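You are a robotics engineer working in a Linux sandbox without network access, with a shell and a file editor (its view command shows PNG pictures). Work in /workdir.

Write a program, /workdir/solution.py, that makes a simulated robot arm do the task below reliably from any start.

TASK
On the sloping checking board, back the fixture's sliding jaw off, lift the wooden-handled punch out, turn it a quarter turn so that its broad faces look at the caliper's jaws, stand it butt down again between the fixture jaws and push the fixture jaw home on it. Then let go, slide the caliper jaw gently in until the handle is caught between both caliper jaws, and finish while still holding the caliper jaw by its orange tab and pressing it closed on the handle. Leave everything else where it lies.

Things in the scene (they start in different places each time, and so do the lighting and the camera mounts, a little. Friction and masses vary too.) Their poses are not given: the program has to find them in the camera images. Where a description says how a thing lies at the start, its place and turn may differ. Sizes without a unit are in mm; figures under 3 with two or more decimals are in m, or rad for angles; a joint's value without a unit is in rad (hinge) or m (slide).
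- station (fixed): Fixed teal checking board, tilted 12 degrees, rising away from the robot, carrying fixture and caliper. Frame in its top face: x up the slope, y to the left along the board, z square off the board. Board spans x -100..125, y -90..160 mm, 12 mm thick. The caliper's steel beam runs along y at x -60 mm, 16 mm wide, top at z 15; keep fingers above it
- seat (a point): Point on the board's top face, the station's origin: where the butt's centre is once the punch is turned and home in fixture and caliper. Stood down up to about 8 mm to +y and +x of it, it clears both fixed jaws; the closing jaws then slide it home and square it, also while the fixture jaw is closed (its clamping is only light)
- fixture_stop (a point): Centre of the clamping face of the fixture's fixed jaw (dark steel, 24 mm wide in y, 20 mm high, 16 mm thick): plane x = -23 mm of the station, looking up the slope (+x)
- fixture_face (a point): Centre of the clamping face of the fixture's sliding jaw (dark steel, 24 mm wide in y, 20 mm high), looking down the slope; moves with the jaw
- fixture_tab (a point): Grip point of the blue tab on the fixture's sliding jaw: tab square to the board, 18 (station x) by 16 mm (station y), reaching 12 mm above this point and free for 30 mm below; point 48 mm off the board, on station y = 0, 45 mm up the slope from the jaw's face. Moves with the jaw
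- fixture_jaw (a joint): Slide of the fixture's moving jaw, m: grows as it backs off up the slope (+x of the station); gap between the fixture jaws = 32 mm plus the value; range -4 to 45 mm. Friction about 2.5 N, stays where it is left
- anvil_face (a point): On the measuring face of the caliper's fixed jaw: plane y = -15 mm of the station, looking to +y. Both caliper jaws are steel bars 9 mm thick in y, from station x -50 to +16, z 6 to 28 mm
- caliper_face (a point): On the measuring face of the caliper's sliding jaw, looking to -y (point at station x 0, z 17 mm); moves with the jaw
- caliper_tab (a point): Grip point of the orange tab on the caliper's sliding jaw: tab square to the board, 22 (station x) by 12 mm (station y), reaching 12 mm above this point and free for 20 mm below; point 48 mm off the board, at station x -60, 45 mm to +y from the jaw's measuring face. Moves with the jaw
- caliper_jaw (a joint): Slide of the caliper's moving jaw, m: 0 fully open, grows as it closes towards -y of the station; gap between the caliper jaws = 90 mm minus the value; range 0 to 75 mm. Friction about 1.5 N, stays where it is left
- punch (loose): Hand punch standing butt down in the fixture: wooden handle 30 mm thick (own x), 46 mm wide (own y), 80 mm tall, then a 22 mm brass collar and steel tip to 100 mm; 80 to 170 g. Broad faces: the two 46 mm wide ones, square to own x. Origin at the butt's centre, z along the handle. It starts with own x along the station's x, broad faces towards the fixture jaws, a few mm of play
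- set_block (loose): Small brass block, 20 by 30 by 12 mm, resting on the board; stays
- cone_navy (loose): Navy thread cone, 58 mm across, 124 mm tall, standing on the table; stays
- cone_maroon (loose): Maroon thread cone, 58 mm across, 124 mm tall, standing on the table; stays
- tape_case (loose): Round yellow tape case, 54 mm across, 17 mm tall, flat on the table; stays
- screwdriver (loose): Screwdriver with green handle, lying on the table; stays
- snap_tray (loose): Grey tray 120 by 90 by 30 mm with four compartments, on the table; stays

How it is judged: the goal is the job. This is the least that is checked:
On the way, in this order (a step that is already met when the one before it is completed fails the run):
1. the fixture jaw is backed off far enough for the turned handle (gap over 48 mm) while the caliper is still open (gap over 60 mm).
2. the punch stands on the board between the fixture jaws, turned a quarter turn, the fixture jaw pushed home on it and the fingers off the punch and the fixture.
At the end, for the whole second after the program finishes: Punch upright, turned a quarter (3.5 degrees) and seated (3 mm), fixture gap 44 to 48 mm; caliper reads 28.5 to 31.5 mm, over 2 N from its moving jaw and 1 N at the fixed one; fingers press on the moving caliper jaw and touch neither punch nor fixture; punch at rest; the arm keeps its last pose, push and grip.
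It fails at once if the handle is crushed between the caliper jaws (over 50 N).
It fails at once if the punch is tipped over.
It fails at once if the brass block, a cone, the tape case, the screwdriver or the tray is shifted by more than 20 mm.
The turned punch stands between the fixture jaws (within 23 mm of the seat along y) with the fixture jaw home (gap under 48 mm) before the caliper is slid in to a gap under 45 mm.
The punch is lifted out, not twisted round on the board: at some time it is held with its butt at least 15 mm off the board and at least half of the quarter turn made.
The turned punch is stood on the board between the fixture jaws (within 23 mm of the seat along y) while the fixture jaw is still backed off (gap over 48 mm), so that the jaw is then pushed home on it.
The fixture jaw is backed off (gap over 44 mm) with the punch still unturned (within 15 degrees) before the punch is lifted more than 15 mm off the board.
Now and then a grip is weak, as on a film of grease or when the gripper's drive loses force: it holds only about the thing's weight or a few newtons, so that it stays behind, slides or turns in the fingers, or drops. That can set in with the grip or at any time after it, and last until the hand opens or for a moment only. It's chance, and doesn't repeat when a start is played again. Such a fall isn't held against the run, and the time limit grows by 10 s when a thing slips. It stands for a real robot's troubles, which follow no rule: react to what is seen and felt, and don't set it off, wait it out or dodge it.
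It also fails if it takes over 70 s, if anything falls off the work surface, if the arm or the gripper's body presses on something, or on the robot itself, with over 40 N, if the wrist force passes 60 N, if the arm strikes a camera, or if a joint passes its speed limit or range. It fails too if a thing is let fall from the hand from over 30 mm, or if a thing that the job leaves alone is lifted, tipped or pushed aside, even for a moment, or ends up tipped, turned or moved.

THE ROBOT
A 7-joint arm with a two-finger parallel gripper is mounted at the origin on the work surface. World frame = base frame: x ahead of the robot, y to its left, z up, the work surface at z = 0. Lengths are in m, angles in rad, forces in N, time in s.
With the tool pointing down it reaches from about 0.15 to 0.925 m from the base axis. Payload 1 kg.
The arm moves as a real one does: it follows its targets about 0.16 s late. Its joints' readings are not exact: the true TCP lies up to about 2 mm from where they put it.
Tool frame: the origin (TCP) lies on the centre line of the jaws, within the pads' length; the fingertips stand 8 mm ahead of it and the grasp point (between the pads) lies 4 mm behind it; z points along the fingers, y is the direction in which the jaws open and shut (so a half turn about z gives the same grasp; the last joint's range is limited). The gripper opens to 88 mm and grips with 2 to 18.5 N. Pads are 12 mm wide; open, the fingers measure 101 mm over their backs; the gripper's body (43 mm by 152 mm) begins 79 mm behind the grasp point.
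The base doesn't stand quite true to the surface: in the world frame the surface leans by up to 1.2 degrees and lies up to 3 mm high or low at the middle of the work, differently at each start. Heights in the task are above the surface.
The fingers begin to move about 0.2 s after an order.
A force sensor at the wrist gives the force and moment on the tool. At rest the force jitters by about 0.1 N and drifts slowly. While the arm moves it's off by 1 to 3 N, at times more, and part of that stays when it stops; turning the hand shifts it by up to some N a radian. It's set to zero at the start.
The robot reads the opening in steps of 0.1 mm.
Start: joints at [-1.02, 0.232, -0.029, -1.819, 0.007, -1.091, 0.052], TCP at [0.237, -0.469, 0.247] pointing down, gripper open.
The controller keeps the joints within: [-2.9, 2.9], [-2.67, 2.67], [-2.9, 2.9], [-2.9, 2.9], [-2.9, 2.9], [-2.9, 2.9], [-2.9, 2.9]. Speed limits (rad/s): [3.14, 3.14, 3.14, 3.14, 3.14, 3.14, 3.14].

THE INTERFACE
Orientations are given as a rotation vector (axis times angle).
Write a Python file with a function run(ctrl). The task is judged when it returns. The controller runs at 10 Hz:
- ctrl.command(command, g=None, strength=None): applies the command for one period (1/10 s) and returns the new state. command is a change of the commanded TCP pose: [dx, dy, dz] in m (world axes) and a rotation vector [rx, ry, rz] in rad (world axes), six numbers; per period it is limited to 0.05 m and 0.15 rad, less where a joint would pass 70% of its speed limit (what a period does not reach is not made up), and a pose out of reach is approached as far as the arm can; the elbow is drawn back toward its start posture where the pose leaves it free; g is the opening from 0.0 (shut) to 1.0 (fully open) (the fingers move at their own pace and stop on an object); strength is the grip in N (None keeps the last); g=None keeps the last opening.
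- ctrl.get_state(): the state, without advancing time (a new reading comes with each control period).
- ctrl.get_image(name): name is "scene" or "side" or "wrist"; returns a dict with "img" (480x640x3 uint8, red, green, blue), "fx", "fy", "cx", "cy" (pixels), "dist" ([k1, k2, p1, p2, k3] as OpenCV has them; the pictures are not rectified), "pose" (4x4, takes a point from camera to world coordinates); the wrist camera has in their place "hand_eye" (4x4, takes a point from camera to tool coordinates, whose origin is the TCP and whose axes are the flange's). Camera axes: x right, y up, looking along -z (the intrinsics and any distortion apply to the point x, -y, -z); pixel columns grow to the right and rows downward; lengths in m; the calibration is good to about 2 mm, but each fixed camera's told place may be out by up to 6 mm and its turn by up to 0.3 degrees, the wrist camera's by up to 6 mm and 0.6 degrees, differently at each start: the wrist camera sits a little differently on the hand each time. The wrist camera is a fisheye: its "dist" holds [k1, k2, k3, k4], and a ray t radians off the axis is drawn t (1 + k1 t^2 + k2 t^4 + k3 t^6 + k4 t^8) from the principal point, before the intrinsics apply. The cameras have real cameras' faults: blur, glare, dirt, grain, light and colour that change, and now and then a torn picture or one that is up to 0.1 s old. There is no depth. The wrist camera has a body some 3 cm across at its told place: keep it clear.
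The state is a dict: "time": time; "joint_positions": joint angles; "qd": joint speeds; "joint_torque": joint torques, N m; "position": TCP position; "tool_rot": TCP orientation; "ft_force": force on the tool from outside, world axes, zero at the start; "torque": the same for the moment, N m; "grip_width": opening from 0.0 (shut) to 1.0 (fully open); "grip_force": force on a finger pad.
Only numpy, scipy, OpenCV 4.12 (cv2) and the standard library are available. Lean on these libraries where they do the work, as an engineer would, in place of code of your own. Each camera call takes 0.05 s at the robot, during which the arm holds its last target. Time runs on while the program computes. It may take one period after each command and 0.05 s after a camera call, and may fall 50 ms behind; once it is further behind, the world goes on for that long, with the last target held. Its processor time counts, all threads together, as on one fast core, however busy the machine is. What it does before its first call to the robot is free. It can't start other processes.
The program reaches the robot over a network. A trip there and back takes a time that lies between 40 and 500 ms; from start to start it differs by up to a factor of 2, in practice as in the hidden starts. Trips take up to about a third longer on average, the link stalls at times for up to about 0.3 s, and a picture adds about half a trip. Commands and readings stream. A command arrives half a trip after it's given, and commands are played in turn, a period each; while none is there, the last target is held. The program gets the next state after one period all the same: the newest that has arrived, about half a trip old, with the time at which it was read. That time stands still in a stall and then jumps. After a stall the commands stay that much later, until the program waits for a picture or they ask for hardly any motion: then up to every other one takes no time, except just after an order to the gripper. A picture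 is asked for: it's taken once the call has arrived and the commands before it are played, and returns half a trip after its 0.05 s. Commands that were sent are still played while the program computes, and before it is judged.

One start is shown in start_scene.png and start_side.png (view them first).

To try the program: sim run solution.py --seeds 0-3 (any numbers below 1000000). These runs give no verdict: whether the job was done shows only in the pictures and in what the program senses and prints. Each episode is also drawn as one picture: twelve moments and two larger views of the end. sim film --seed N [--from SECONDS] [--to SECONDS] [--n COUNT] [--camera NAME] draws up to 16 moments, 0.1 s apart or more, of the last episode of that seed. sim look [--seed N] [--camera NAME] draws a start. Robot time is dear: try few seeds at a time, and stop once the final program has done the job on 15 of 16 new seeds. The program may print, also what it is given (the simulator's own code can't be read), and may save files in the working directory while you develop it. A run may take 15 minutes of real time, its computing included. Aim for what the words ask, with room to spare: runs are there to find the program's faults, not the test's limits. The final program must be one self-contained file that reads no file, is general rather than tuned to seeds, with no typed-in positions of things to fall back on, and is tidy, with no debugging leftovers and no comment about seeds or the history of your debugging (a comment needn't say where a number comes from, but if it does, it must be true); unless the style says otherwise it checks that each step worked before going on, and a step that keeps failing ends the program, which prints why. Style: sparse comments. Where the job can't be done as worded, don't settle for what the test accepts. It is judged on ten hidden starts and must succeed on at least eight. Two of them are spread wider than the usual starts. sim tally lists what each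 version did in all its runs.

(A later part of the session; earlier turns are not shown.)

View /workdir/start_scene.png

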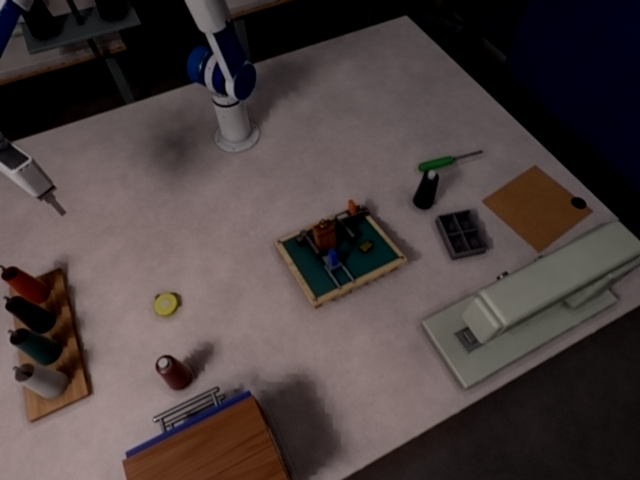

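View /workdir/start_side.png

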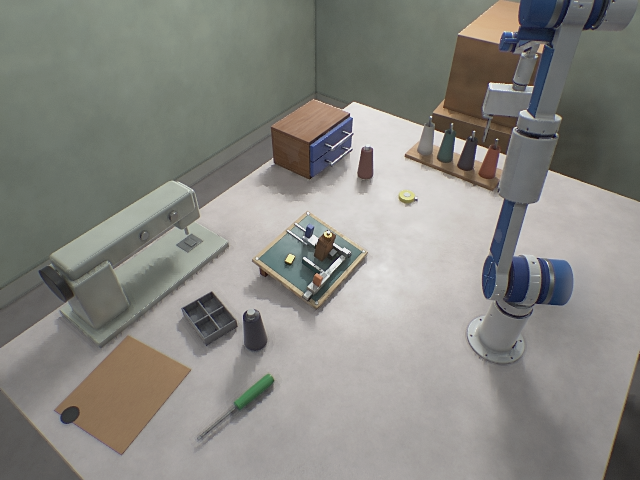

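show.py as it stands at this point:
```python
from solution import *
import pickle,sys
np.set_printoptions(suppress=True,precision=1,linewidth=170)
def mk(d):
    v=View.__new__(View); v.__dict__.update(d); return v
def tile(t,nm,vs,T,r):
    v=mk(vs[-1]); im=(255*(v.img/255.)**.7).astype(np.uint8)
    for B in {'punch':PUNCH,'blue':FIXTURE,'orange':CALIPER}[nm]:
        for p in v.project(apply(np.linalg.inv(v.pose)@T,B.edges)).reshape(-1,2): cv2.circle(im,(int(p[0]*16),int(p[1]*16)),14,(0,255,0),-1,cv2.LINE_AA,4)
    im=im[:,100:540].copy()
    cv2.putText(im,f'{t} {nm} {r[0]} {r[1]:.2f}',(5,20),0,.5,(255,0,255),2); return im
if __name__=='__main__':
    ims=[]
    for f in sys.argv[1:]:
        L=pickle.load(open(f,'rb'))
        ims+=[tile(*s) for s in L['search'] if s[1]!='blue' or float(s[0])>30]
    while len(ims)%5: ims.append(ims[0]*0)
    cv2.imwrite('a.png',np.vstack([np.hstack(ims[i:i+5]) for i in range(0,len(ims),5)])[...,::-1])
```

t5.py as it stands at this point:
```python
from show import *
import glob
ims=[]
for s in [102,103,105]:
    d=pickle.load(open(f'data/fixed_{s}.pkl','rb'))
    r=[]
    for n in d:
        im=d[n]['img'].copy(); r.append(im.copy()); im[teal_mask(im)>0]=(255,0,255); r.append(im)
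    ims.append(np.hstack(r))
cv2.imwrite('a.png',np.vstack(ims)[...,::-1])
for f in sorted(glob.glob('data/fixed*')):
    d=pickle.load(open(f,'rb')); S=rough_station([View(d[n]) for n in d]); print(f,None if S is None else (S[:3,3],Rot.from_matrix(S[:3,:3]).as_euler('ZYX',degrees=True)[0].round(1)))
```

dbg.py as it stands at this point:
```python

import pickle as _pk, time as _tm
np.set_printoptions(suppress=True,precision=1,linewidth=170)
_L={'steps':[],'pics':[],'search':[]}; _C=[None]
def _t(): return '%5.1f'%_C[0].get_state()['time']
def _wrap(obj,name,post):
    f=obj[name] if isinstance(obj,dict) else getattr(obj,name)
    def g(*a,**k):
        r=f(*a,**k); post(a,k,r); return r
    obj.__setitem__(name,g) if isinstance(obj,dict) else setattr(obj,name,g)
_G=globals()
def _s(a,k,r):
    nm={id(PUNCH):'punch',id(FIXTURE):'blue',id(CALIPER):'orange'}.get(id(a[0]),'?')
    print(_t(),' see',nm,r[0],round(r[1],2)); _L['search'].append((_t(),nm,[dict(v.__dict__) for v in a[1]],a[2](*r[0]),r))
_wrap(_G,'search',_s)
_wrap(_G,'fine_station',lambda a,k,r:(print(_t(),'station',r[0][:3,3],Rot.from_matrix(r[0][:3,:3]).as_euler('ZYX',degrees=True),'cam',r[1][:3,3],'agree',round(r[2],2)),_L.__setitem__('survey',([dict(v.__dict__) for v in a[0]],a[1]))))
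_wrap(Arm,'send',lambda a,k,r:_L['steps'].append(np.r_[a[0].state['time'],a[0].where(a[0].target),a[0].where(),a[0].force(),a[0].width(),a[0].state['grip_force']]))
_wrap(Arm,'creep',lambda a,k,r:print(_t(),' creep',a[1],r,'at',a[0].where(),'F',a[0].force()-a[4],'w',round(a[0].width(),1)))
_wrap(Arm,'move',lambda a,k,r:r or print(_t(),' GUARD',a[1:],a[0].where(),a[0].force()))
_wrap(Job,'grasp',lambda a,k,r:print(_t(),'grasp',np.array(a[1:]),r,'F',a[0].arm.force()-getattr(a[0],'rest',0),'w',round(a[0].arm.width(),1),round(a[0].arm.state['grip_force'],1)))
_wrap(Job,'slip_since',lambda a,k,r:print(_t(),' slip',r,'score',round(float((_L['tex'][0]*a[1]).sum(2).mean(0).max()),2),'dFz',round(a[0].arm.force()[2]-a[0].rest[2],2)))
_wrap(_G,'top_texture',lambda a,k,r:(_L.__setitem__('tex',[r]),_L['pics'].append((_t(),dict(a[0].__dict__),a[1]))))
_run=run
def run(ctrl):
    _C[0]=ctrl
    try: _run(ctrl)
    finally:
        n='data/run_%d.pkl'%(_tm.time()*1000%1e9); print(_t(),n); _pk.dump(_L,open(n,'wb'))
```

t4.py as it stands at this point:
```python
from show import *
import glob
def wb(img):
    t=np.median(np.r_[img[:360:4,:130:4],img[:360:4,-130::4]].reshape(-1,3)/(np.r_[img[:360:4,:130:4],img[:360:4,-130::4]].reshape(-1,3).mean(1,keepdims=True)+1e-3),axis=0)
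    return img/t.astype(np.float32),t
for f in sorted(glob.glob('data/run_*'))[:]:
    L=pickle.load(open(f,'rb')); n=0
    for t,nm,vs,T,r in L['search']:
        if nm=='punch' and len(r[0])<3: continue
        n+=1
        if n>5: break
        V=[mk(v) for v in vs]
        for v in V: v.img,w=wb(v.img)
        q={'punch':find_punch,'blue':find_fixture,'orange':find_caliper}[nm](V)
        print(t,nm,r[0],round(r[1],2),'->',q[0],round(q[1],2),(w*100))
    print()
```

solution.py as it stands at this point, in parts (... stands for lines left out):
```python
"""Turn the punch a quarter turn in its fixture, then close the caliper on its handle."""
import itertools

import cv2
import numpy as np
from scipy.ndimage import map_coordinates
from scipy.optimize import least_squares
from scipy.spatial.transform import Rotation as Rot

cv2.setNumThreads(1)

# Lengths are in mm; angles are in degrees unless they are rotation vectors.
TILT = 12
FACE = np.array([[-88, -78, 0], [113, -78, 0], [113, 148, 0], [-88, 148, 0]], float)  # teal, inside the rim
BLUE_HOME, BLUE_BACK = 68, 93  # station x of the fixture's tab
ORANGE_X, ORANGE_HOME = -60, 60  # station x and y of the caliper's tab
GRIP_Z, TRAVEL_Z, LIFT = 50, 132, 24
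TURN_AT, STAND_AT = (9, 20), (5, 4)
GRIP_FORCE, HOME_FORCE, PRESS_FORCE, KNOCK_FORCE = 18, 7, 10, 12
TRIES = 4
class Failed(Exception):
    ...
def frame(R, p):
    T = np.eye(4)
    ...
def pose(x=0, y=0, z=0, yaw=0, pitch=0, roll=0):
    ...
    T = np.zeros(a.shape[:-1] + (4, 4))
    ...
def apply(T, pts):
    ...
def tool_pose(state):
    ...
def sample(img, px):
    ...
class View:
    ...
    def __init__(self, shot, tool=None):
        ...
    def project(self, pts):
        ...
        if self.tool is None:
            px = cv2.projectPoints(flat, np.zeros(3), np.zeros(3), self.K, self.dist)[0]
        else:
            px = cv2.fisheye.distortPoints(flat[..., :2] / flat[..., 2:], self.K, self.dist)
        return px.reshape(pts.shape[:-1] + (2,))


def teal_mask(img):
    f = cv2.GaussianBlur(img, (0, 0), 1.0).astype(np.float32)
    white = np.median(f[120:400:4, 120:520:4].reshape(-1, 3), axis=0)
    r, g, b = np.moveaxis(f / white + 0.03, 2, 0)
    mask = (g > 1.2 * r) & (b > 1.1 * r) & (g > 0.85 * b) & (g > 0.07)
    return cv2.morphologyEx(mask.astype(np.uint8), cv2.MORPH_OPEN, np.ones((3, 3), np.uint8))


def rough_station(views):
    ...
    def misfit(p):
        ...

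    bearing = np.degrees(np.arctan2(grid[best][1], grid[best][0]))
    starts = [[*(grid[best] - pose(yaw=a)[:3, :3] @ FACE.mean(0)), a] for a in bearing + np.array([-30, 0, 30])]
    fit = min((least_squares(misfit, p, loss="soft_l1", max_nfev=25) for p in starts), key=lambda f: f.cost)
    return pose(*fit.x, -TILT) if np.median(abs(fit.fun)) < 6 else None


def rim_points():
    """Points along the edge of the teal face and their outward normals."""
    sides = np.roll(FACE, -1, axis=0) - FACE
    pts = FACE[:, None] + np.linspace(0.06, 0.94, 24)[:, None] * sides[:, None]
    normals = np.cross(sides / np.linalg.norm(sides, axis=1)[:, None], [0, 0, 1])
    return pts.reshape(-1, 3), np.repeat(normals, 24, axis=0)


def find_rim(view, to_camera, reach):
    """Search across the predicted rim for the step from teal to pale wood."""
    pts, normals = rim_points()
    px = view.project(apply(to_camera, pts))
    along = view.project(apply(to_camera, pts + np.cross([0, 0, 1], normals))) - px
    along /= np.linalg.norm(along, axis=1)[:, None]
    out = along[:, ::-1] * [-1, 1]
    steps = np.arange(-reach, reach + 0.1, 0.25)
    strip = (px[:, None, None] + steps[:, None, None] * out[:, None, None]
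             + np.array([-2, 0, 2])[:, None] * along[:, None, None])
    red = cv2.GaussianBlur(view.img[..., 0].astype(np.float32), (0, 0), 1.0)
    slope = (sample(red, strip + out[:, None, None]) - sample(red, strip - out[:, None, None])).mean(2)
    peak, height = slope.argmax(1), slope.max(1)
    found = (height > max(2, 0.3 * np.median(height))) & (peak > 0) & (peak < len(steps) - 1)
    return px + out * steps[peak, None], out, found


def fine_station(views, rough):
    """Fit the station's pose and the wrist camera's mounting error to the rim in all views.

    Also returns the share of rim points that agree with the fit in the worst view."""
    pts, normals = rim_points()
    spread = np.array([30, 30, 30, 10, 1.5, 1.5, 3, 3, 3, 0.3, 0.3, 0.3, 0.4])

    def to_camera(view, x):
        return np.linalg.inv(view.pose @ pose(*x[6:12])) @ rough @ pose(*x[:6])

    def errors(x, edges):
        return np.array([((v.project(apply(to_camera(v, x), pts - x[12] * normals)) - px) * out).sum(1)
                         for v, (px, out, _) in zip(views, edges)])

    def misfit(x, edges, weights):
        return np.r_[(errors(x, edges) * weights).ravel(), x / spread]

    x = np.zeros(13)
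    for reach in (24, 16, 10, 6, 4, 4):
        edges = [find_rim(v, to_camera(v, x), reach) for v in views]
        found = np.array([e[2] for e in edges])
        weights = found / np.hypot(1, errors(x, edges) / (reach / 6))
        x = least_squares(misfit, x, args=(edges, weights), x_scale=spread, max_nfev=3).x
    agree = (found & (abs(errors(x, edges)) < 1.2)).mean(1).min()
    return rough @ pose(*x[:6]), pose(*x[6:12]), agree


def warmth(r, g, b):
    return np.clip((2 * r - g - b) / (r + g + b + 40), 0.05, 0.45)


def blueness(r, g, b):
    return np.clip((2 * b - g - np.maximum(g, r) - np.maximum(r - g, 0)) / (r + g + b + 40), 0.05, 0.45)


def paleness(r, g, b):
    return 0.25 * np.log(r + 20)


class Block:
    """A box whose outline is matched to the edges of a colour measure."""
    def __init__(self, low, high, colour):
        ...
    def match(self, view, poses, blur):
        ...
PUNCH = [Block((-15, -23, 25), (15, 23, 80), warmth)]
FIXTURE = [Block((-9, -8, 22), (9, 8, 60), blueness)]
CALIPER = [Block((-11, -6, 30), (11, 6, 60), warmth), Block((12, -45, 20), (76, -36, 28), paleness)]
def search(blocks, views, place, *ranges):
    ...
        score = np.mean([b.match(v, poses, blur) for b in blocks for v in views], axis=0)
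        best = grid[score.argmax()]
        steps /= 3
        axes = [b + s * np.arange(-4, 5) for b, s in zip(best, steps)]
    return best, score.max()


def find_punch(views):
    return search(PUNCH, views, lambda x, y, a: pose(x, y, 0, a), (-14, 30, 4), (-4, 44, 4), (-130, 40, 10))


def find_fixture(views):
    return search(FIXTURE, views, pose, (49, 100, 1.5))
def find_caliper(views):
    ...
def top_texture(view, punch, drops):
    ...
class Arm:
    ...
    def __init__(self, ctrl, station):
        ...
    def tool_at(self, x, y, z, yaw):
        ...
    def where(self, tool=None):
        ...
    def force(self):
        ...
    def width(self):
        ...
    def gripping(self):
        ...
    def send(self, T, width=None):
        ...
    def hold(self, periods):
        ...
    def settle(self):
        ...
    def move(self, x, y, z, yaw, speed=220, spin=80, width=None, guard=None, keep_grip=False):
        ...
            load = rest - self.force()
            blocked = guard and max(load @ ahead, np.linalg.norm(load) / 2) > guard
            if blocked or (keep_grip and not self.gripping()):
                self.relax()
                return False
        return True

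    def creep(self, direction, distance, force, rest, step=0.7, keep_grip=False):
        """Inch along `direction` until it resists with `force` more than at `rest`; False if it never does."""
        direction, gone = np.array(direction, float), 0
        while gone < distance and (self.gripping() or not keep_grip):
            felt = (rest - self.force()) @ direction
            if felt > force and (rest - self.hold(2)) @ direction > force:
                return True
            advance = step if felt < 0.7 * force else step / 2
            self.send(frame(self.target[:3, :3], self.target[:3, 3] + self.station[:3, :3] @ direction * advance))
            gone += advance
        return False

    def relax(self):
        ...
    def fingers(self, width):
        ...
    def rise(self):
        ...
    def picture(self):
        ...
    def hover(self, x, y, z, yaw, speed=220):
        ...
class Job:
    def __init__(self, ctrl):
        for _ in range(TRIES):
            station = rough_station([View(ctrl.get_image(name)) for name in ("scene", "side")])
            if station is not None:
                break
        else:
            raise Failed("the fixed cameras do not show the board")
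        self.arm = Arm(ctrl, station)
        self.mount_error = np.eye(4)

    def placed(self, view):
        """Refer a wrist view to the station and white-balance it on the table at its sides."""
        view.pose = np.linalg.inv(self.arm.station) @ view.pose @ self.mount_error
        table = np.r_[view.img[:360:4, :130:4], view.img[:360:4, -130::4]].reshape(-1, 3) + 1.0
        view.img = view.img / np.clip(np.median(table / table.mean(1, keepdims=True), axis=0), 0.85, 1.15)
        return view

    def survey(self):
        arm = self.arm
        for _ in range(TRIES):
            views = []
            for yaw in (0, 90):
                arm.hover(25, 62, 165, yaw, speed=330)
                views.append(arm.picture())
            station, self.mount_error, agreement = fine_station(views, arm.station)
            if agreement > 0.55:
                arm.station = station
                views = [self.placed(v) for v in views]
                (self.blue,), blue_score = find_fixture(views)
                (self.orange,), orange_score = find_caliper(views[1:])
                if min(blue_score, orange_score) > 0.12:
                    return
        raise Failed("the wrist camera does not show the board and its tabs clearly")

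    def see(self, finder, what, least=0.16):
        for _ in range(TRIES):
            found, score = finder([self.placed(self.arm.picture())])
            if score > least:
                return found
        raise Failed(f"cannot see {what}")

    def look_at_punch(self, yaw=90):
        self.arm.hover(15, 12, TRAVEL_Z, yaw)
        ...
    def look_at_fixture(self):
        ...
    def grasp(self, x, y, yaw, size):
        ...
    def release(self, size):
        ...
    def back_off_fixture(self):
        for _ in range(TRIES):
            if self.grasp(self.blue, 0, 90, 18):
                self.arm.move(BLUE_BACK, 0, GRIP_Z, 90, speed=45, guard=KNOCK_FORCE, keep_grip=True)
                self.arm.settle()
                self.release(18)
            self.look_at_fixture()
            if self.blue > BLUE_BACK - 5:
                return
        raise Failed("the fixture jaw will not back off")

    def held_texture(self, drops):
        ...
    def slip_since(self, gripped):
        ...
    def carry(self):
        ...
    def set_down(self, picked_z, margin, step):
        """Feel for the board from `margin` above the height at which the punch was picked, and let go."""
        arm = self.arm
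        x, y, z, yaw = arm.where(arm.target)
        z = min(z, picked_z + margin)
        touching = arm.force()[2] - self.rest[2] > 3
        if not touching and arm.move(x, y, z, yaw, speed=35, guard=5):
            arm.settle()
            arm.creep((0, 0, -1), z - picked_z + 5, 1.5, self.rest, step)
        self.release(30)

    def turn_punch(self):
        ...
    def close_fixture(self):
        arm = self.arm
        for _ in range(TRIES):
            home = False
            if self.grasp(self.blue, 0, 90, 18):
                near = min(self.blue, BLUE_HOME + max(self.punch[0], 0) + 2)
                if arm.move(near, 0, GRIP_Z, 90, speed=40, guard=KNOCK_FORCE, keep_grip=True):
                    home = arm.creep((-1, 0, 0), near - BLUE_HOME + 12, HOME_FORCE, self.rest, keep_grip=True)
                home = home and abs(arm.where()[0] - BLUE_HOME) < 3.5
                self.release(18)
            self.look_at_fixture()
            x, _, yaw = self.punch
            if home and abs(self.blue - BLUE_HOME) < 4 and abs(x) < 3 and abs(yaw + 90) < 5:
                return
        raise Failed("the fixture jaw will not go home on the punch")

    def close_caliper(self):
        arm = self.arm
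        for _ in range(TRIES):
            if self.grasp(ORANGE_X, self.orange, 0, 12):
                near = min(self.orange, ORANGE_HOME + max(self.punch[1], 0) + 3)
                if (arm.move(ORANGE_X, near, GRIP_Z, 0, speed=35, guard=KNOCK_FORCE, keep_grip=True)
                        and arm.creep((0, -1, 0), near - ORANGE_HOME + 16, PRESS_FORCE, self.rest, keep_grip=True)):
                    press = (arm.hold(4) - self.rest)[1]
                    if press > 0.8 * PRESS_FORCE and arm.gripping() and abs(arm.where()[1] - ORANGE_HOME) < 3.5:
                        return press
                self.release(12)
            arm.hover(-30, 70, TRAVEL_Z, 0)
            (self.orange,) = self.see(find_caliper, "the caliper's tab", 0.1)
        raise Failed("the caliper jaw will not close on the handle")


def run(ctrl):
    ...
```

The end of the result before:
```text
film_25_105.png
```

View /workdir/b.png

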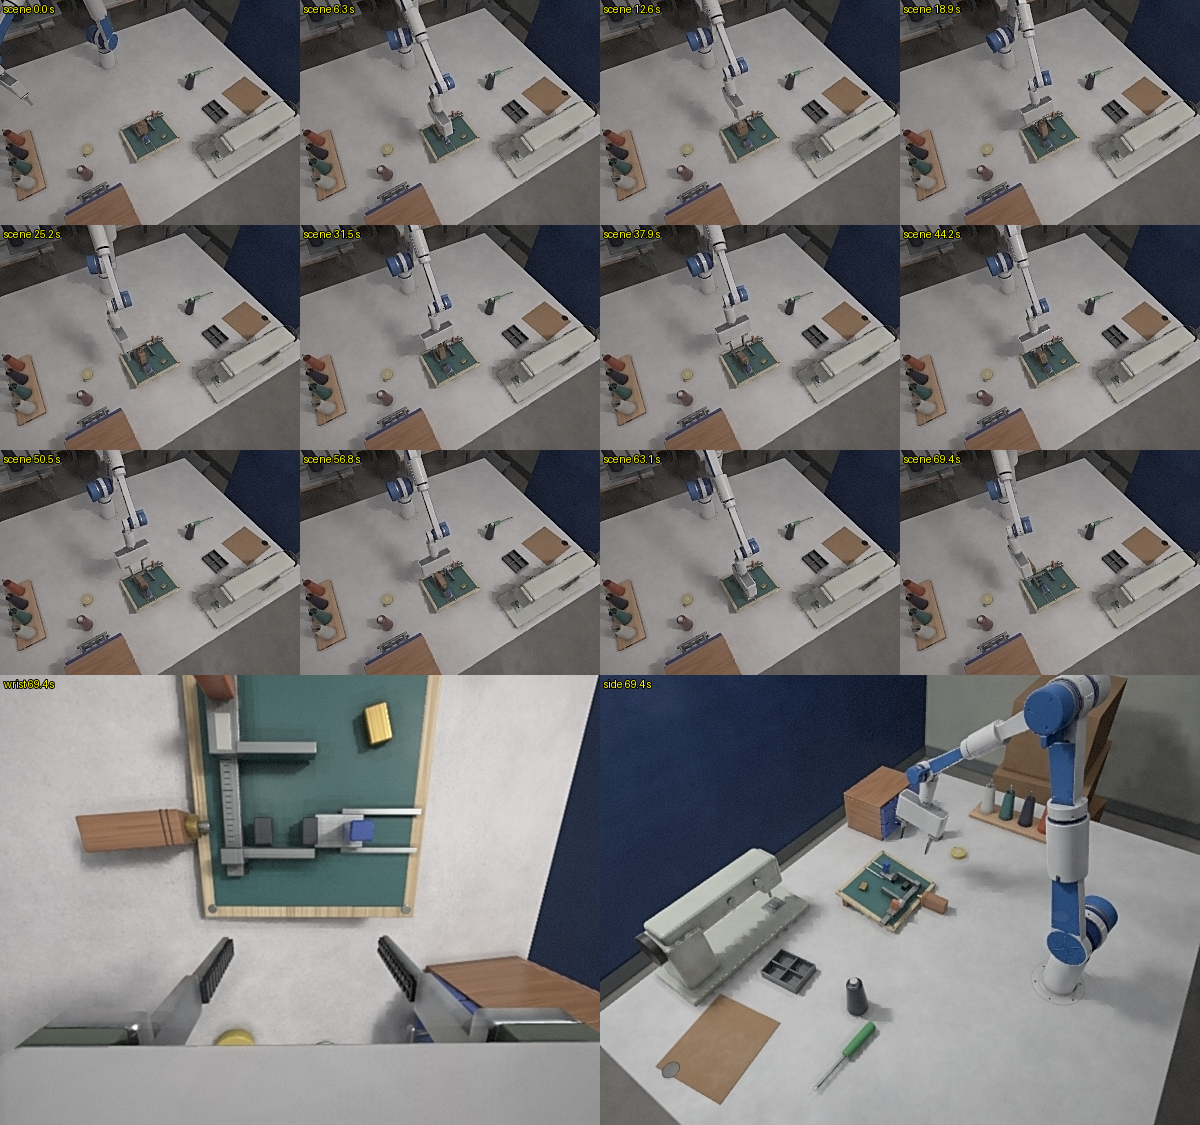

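```bash
cd /workdir; python3 - <<'E'
s=open('solution.py').read()
def rep(a,b):
    global s
    assert s.count(a)==1,a
    s=s.replace(a,b)
i=s.index("def teal_mask"); j=s.index("def fine_station")
s=s[:i]+'''def rim_points():
    """Points along the edge of the teal face, side by side, and their outward normals."""
    sides = np.roll(FACE, -1, axis=0) - FACE
    pts = FACE[:, None] + np.linspace(0.06, 0.94, 24)[:, None] * sides[:, None]
    normals = np.cross(sides / np.linalg.norm(sides, axis=1)[:, None], [0, 0, 1])
    return pts.reshape(-1, 3), np.repeat(normals, 24, axis=0)


def woodiness(img):
    r, g, b = cv2.split(cv2.GaussianBlur(img.astype(np.float32), (0, 0), 1.0))
    return (r - b) / (r + g + b + 40)


def rough_station(views):
    """Station pose from the thin wooden rim as the fixed cameras see it, and how well it fits."""
    pts, normals = rim_points()
    rim = pts + 6 * normals
    disc = cv2.getStructuringElement(cv2.MORPH_ELLIPSE, (11, 11))
    bands = [np.tanh(cv2.morphologyEx(woodiness(v.img), cv2.MORPH_TOPHAT, disc) / 0.06) for v in views]

    def evidence(points, maps):
        return np.mean([sample(m, v.project(apply(np.linalg.inv(v.pose), points))) for v, m in zip(views, maps)], 0)

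    # Slide the rim, at every turn, through a grid of cells over the table.
    cell, pad = 8, 24
    grid = np.moveaxis(np.mgrid[80:1050:cell, -640:640:cell, 0:72:cell], 0, -1)
    soft = [cv2.GaussianBlur(b, (0, 0), 2.5) for b in bands]
    volume = evidence(grid, soft)
    nx, ny = np.array(volume.shape[:2]) - 2 * pad
    yaws = np.arange(-70, 71, 4)
    votes = np.zeros((len(yaws), nx, ny))
    for vote, yaw in zip(votes, yaws):
        for i, j, k in np.rint(apply(pose(0, 0, LEG_HEIGHT, yaw, -TILT), rim) / cell).astype(int):
            vote += volume[pad + i:pad + i + nx, pad + j:pad + j + ny, k]
    turn, i, j = np.unravel_index(votes.argmax(), votes.shape)
    start = np.r_[grid[pad + i, pad + j, 0, :2], LEG_HEIGHT, yaws[turn]]
    fit = minimize(lambda p: -evidence(apply(pose(*p, -TILT), rim), soft).mean(), start, method="Nelder-Mead",
                   options={"initial_simplex": start + np.r_[np.zeros((1, 4)), np.diag([4, 4, 4, 2])], "maxfev": 100})
    return pose(*fit.x, -TILT), -fit.fun


def find_rim(view, to_camera, reach):
    """Search across the predicted edge for the step from teal to wood."""
    pts, normals = rim_points()
    px = view.project(apply(to_camera, pts))
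    along = view.project(apply(to_camera, pts + np.cross([0, 0, 1], normals))) - px
    along /= np.linalg.norm(along, axis=1)[:, None]
    out = along[:, ::-1] * [-1, 1]
    steps = np.arange(-reach, reach + 0.1, 0.25)
    strip = (px[:, None, None] + steps[:, None, None] * out[:, None, None]
             + np.array([-2, 0, 2])[:, None] * along[:, None, None])
    # Colour tells the rim's inner edge from its outer one; brightness places it more exactly.
    level = woodiness(view.img) if reach > 6 else cv2.GaussianBlur(view.img[..., 0].astype(np.float32), (0, 0), 1.0)
    gap = out[:, None, None] * max(1, reach / 6)
    slope = (sample(level, strip + gap) - sample(level, strip - gap)).mean(2)
    peak, height = slope.argmax(1), slope.max(1)
    found = (height > 0.25 * np.median(height)) & (peak > 0) & (peak < len(steps) - 1)
    return px + out * steps[peak, None], out, found


'''+s[j:]
rep("import least_squares","import least_squares, minimize")
rep("TILT = 12\n","TILT, LEG_HEIGHT = 12, 34\n")
rep('''    Also returns the share of rim points that agree with the fit in the worst view."""''','''    Also returns the share of points that agree with the fit, by view and side of the board."""''')
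rep("(24, 16, 10, 6, 4, 4)","(26, 20, 14, 9, 6, 4, 4)")
rep(".mean(1).min()\n",".reshape(len(views), 4, -1).mean(2)\n")
open('solution.py','w').write(s)
E
cat > t5.py <<'E'
from show import *
import glob,time
ims=[]
for f in sorted(glob.glob('data/fixed*'))+sorted(glob.glob('data/start*')):
    d=pickle.load(open(f,'rb')); V=[View(d[n]) for n in ['scene','side']]; t=time.time(); S,sc=rough_station(V); t=time.time()-t
    print(f[-8:],S[:3,3],Rot.from_matrix(S[:3,:3]).as_euler('ZYX',degrees=True)[0].round(1),round(sc,2),round(t,2),[ (lambda r:(np.linalg.norm(r[0][:3,3]-S[:3,3]).round().item(),r[1].round(2).item()))(rough_station([v])) for v in V])
    for v in V:
        px=v.project(apply(np.linalg.inv(v.pose)@S,FACE)); im=v.img.copy(); c=px.mean(0).astype(int)
        for p in px: cv2.circle(im,p.round().astype(int),2,(255,0,255),-1)
        ims.append(cv2.resize(im[c[1]-80:c[1]+80,c[0]-80:c[0]+80],(240,240)))
cv2.imwrite('a.png',np.vstack([np.hstack(ims[i:i+8]) for i in range(0,len(ims),8)])[...,::-1])
E
OMP_NUM_THREADS=1 python3 t5.py
```

View /workdir/a.png

```text
_100.pkl [504.7  80.   29.5] -15.7 0.54 0.24 [(31.0, 0.55), (21.0, 0.57)]
_101.pkl [554.4 -74.2  37.1] 3.2 0.49 0.19 [(13.0, 0.55), (34.0, 0.45)]
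_102.pkl [539.5  12.4  38.5] -7.1 0.53 0.19 [(20.0, 0.61), (14.0, 0.48)]
_103.pkl [531.   26.9  21. ] 12.0 0.49 0.2 [(53.0, 0.52), (39.0, 0.57)]
_104.pkl [520.4  77.3  27.4] -13.1 0.58 0.2 [(23.0, 0.67), (23.0, 0.56)]
_105.pkl [564.  -52.3  36. ] 0.1 0.53 0.19 [(25.0, 0.6), (17.0, 0.47)]
_106.pkl [593.5 -92.8  36.3] -8.0 0.49 0.19 [(29.0, 0.56), (38.0, 0.47)]
_107.pkl [ 521.4 -111.8   24.8] 7.9 0.52 0.18 [(29.0, 0.56), (28.0, 0.51)]
_108.pkl [ 589.4 -115.    38.4] -5.7 0.5 0.17 [(18.0, 0.56), (29.0, 0.5)]
_109.pkl [474.2  36.6  29.4] -6.1 0.52 0.19 [(22.0, 0.57), (33.0, 0.52)]
_110.pkl [530.8   6.   37.7] -0.1 0.48 0.19 [(8.0, 0.54), (35.0, 0.49)]
_111.pkl [ 586.6 -165.9   44.4] 4.9 0.57 0.19 [(11.0, 0.64), (28.0, 0.53)]
_112.pkl [602.9 -31.8  36.5] -16.7 0.49 0.2 [(17.0, 0.56), (39.0, 0.48)]
_113.pkl [523.8 -75.1  36.5] 3.6 0.48 0.2 [(28.0, 0.51), (24.0, 0.49)]
_114.pkl [531.  -42.3  35.6] 6.6 0.54 0.19 [(15.0, 0.63), (20.0, 0.47)]
_115.pkl [ 606.9 -112.    32.3] 10.5 0.44 0.19 [(23.0, 0.52), (25.0, 0.4)]
_116.pkl [521.3 -62.1  35.4] 15.2 0.48 0.18 [(38.0, 0.55), (26.0, 0.48)]
_117.pkl [571.9  15.   34.3] -5.2 0.59 0.19 [(20.0, 0.65), (9.0, 0.55)]
_118.pkl [477.2 133.9  33.5] -10.3 0.48 0.19 [(46.0, 0.46), (22.0, 0.55)]
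_119.pkl [537.9  11.5  25.7] -12.7 0.46 0.19 [(22.0, 0.51), (25.0, 0.49)]
_120.pkl [ 497.1 -188.1   29.3] 5.1 0.51 0.19 [(15.0, 0.55), (27.0, 0.47)]
_121.pkl [561.2   5.6  37.1] 2.0 0.54 0.2 [(20.0, 0.57), (14.0, 0.56)]
_122.pkl [ 504.1 -109.8   40.7] -10.1 0.48 0.18 [(8.0, 0.5), (37.0, 0.51)]
_123.pkl [ 561.4 -215.1   35. ] -11.4 0.44 0.19 [(22.0, 0.45), (28.0, 0.46)]
2138.pkl [552.9  -9.3  33.7] 2.3 0.51 0.18 [(20.0, 0.57), (36.0, 0.49)]
2214.pkl [511.   21.9  35.6] -14.4 0.57 0.18 [(13.0, 0.6), (19.0, 0.56)]
2409.pkl [514.6 -63.1  29.1] -17.1 0.48 0.19 [(39.0, 0.51), (23.0, 0.49)]
2444.pkl [627.6  42.7  27.8] 15.3 0.54 0.19 [(33.0, 0.6), (19.0, 0.54)]
```

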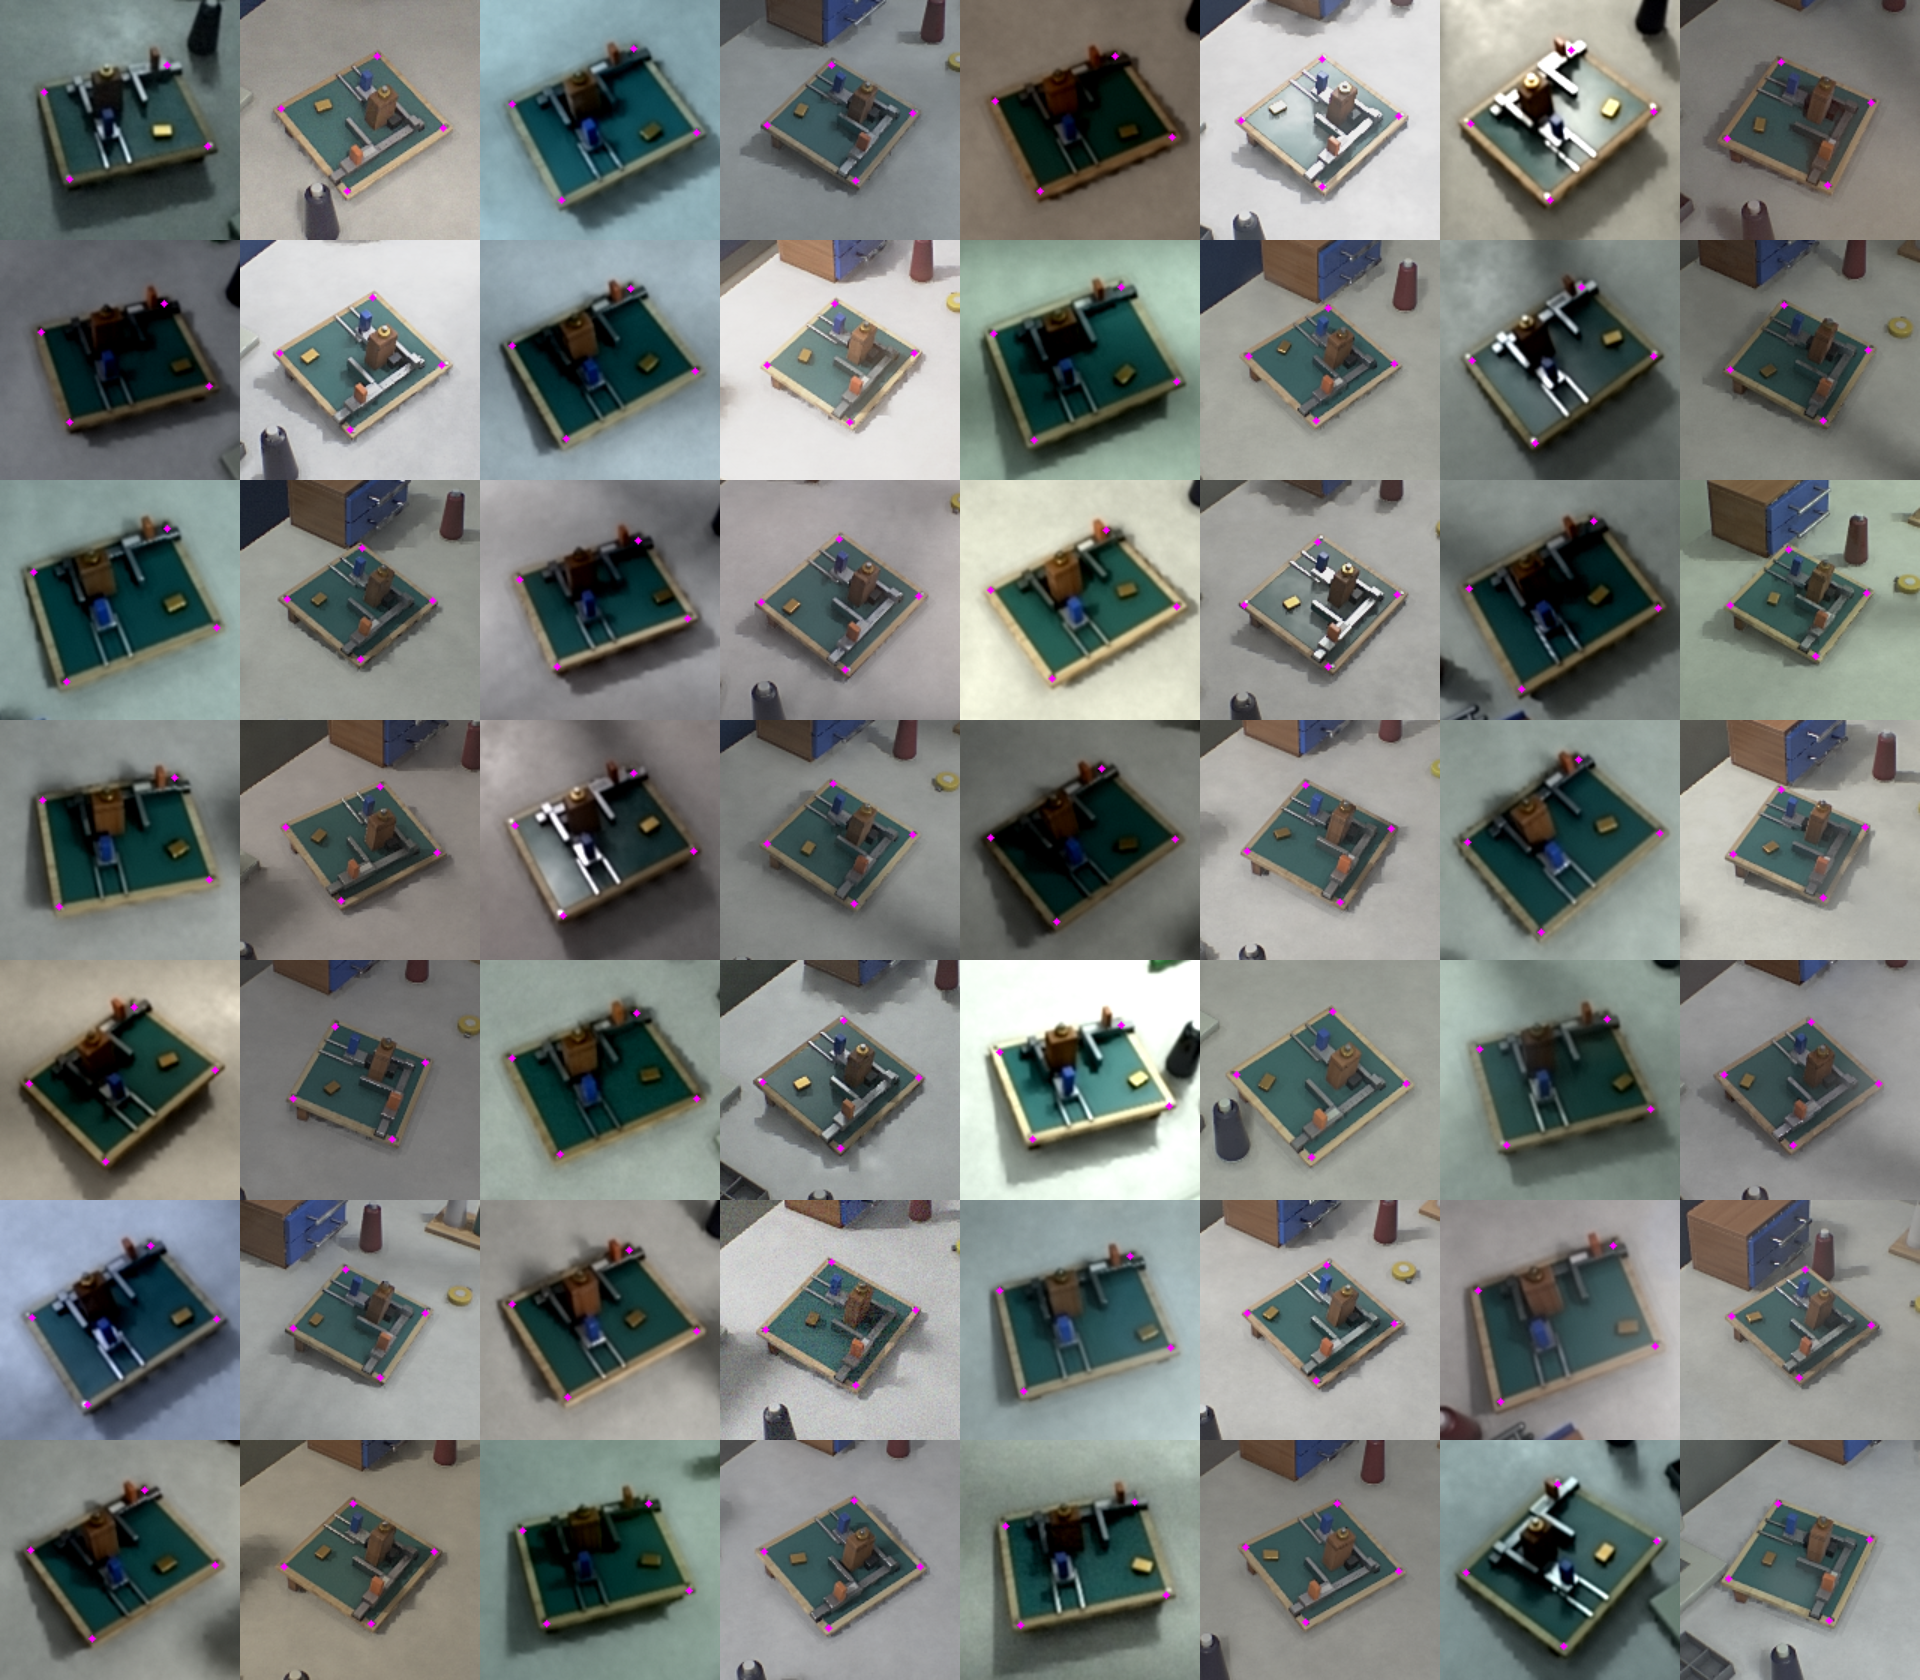

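```bash
cd /workdir; python3 - <<'E'
s=open('solution.py').read()
def rep(a,b):
    global s
    assert s.count(a)==1,a
    s=s.replace(a,b)
i=s.index("    def creep(self"); j=s.index("    def relax")
s=s[:i]+'''    def push(self, direction, distance, force, rest, step=0.7, brisk=0, on_tab=False):
        """Advance along `direction`, the first `brisk` mm quickly, until it resists with `force` more
        than at `rest`; False if it never does. On a tab, yield across the slide and stop if the grip fails."""
        direction, gone = np.array(direction, float), 0
        while gone < distance and (self.gripping() or not on_tab):
            load = self.force() - rest
            felt = -load @ direction
            if felt > force and (rest - self.hold(2)) @ direction > force:
                return True
            advance = np.clip(min(gone + 1.2, (brisk - gone) / 2), step, 4) if felt < 0.75 * force else 0.6 * step
            shift = advance * direction + on_tab * 0.02 * (load + felt * direction)
            self.send(frame(self.target[:3, :3], self.target[:3, 3] + self.station[:3, :3] @ shift))
            gone += advance
        return False

'''+s[j:]
rep("arm.creep((0, 0, -1)","arm.push((0, 0, -1)")
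rep("self.arm.move(BLUE_BACK, 0, GRIP_Z, 90, speed=45, guard=KNOCK_FORCE, keep_grip=True)",
"""travel = BLUE_BACK - self.blue
                self.arm.push((1, 0, 0), travel, KNOCK_FORCE, self.rest, brisk=travel + 4, on_tab=True)""")
rep('''                near = min(self.blue, BLUE_HOME + max(self.punch[0], 0) + 2)
                if arm.move(near, 0, GRIP_Z, 90, speed=40, guard=KNOCK_FORCE, keep_grip=True):
                    home = arm.creep((-1, 0, 0), near - BLUE_HOME + 12, HOME_FORCE, self.rest, keep_grip=True)
''','''                travel = self.blue - BLUE_HOME
                home = arm.push((-1, 0, 0), travel + 12, HOME_FORCE, self.rest,
                                brisk=travel - self.punch[0], on_tab=True)
''')
rep('''                near = min(self.orange, ORANGE_HOME + max(self.punch[1], 0) + 3)
                if (arm.move(ORANGE_X, near, GRIP_Z, 0, speed=35, guard=KNOCK_FORCE, keep_grip=True)
                        and arm.creep((0, -1, 0), near - ORANGE_HOME + 16, PRESS_FORCE, self.rest, keep_grip=True)):
''','''                travel = self.orange - ORANGE_HOME
                if arm.push((0, -1, 0), travel + 16, PRESS_FORCE, self.rest,
                            brisk=travel - self.punch[1] - 2, on_tab=True):
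''')
i=s.index("        for _ in range(TRIES):\n            station = rough"); j=s.index("    def placed")
s=s[:i]+'''        for _ in range(TRIES):
            station, score = rough_station([View(ctrl.get_image(name)) for name in ("scene", "side")])
            if score > 0.25:
                break
        else:
            raise Failed("the fixed cameras do not show the board")
        self.arm = Arm(ctrl, station)
        self.mount_error = np.eye(4)

'''+s[j:]
i=s.index("    def survey"); j=s.index("    def see(")
s=s[:i]+'''    def survey(self):
        """Locate the station from two wrist views, and accept that only if its parts lie where they can."""
        arm, rough = self.arm, self.arm.station
        for attempt in range(TRIES):
            views = []
            for yaw in (0, 90):
                arm.hover(25 - 15 * attempt, 62 - 15 * attempt, 165 + 15 * attempt, yaw, speed=330)
                views.append(arm.picture())
            station, self.mount_error, agreement = fine_station(views, rough)
            if agreement.mean() < 0.55 or agreement.max(0).min() < 0.4:
                continue
            arm.station = station
            views = [self.placed(v) for v in views]
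            (self.blue,), blue_score = find_fixture(views)
            (self.orange,), orange_score = find_caliper(views[1:])
            (x, _, _), punch_score = find_punch(views, yaws=(-9, 9, 9))
            if min(blue_score, orange_score, punch_score) > 0.1 and -11.5 < x < 0 and self.blue - x > 56:
                return
        raise Failed("the wrist camera does not show the board, the tabs and the punch clearly")

'''+s[j:]
rep('''def find_punch(views):''','''def find_punch(views, yaws=(-130, 40, 10)):''')
rep("(-4, 44, 4), (-130, 40, 10))","(-4, 44, 4), yaws)")
rep("view.img = view.img / np.clip(np.median(table / table.mean(1, keepdims=True), axis=0), 0.85, 1.15)",
    "tint = np.clip(np.median(table / table.mean(1, keepdims=True), axis=0), 0.85, 1.15)\n        view.img = view.img / tint.astype(np.float32)")
open('solution.py','w').write(s)
d=open('dbg.py').read()
d=d.replace("'creep'","'push'").replace("round(r[2],2)))","(r[2]*100).round().ravel()))").replace("'agree',round(r[2],2))","'agree',(r[2]*100).round().ravel())")
d=d.replace("dict(v.__dict__)","_d(v)").replace("dict(a[0].__dict__)","_d(a[0])").replace("def _t()","def _d(v): return dict(v.__dict__,img=np.clip(v.img,0,255).astype(np.uint8))\ndef _t()")
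d=d.replace("_pk.dump(_L","_L.pop('tex',0); _pk.dump(_L")
open('dbg.py','w').write(d)
E
cat > t6.py <<'E'
from show import *
import glob,time
rng=np.random.default_rng(0)
for f in sorted(glob.glob('data/run_*')):
    L=pickle.load(open(f,'rb'))
    if 'survey' not in L: continue
    vs,R=L['survey']; V=[mk(v) for v in vs]
    t=time.time();S,F,ag=fine_station(V,R);t=time.time()-t
    out=[]
    for k in range(12):
        P=pose(*rng.uniform(-13,13,3),rng.uniform(-3,3),*rng.uniform(-1,1,2))
        S2,F2,a2=fine_station(V,S@P); e=np.linalg.norm((S2-S)[:2,3]); out.append(f'{e:.1f}'+('' if e<1.5 else f'({a2.mean():.2f},{a2.max(0).min():.2f})'))
    print(f[-13:],S[:3,3],(ag*100).round().ravel(),round(t,2),' '.join(out))
E
OMP_NUM_THREADS=1 python3 t6.py
```

```text
219572103.pkl [516.1 -64.1  34.2] [100.  88.  83.  96. 100.  92.  29.  92.] 0.18 0.1 0.0 0.0 0.1 0.0 0.0 0.0 0.0 0.0 0.0 0.0 0.1
219583798.pkl [624.8  43.4  32.1] [100.  96.  71.  92. 100.  96.   0.  92.] 0.16 0.1 0.0 0.0 0.1 0.0 0.0 0.1 0.1 0.0 0.0 0.1 0.0
219748995.pkl [625.   43.3  32.2] [100.  92.  62.  88.  96.  96.  88.  92.] 0.13 0.1 0.0 0.0 0.1 0.0 0.1 0.1 0.0 0.1 0.1 0.0 0.0
219749359.pkl [504.5  17.4  31.8] [100.  92.  92.  92.  92.  92.  88.  92.] 0.18 0.0 0.0 0.1 0.1 0.0 0.0 0.0 0.0 0.0 0.1 0.0 0.1
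219749675.pkl [548.7  -9.1  34.1] [100.  92.  88.  75.  92.  92.  88.  92.] 0.14 0.1 0.1 0.1 0.1 0.0 0.0 0.0 0.1 0.1 0.1 0.1 0.1
219751924.pkl [508.2   1.4  31.5] [100.  96.  88.  96.  96.  92.  88.  96.] 0.19 0.0 0.0 0.0 0.1 0.1 0.1 0.0 0.0 0.0 0.0 0.0 0.0
219897394.pkl [611.  -13.   29.1] [96. 96. 88. 92. 92. 96. 88. 92.] 0.16 0.0 0.0 0.0 0.0 0.0 0.0 0.0 0.0 0.0 0.0 0.0 0.1
219946289.pkl [496.7  21.5  40.1] [100.  92.  88.  92.  92.  96.  88.  92.] 0.15 0.1 0.1 0.0 0.0 0.0 0.0 0.0 0.0 0.0 0.0 0.0 0.0
219993340.pkl [465.8 -42.7  34.2] [100.  38.  83.  96.  96.  92.  83.  88.] 0.14 0.1 0.1 0.0 0.0 0.0 0.0 0.0 0.0 0.1 0.0 0.0 0.0
```

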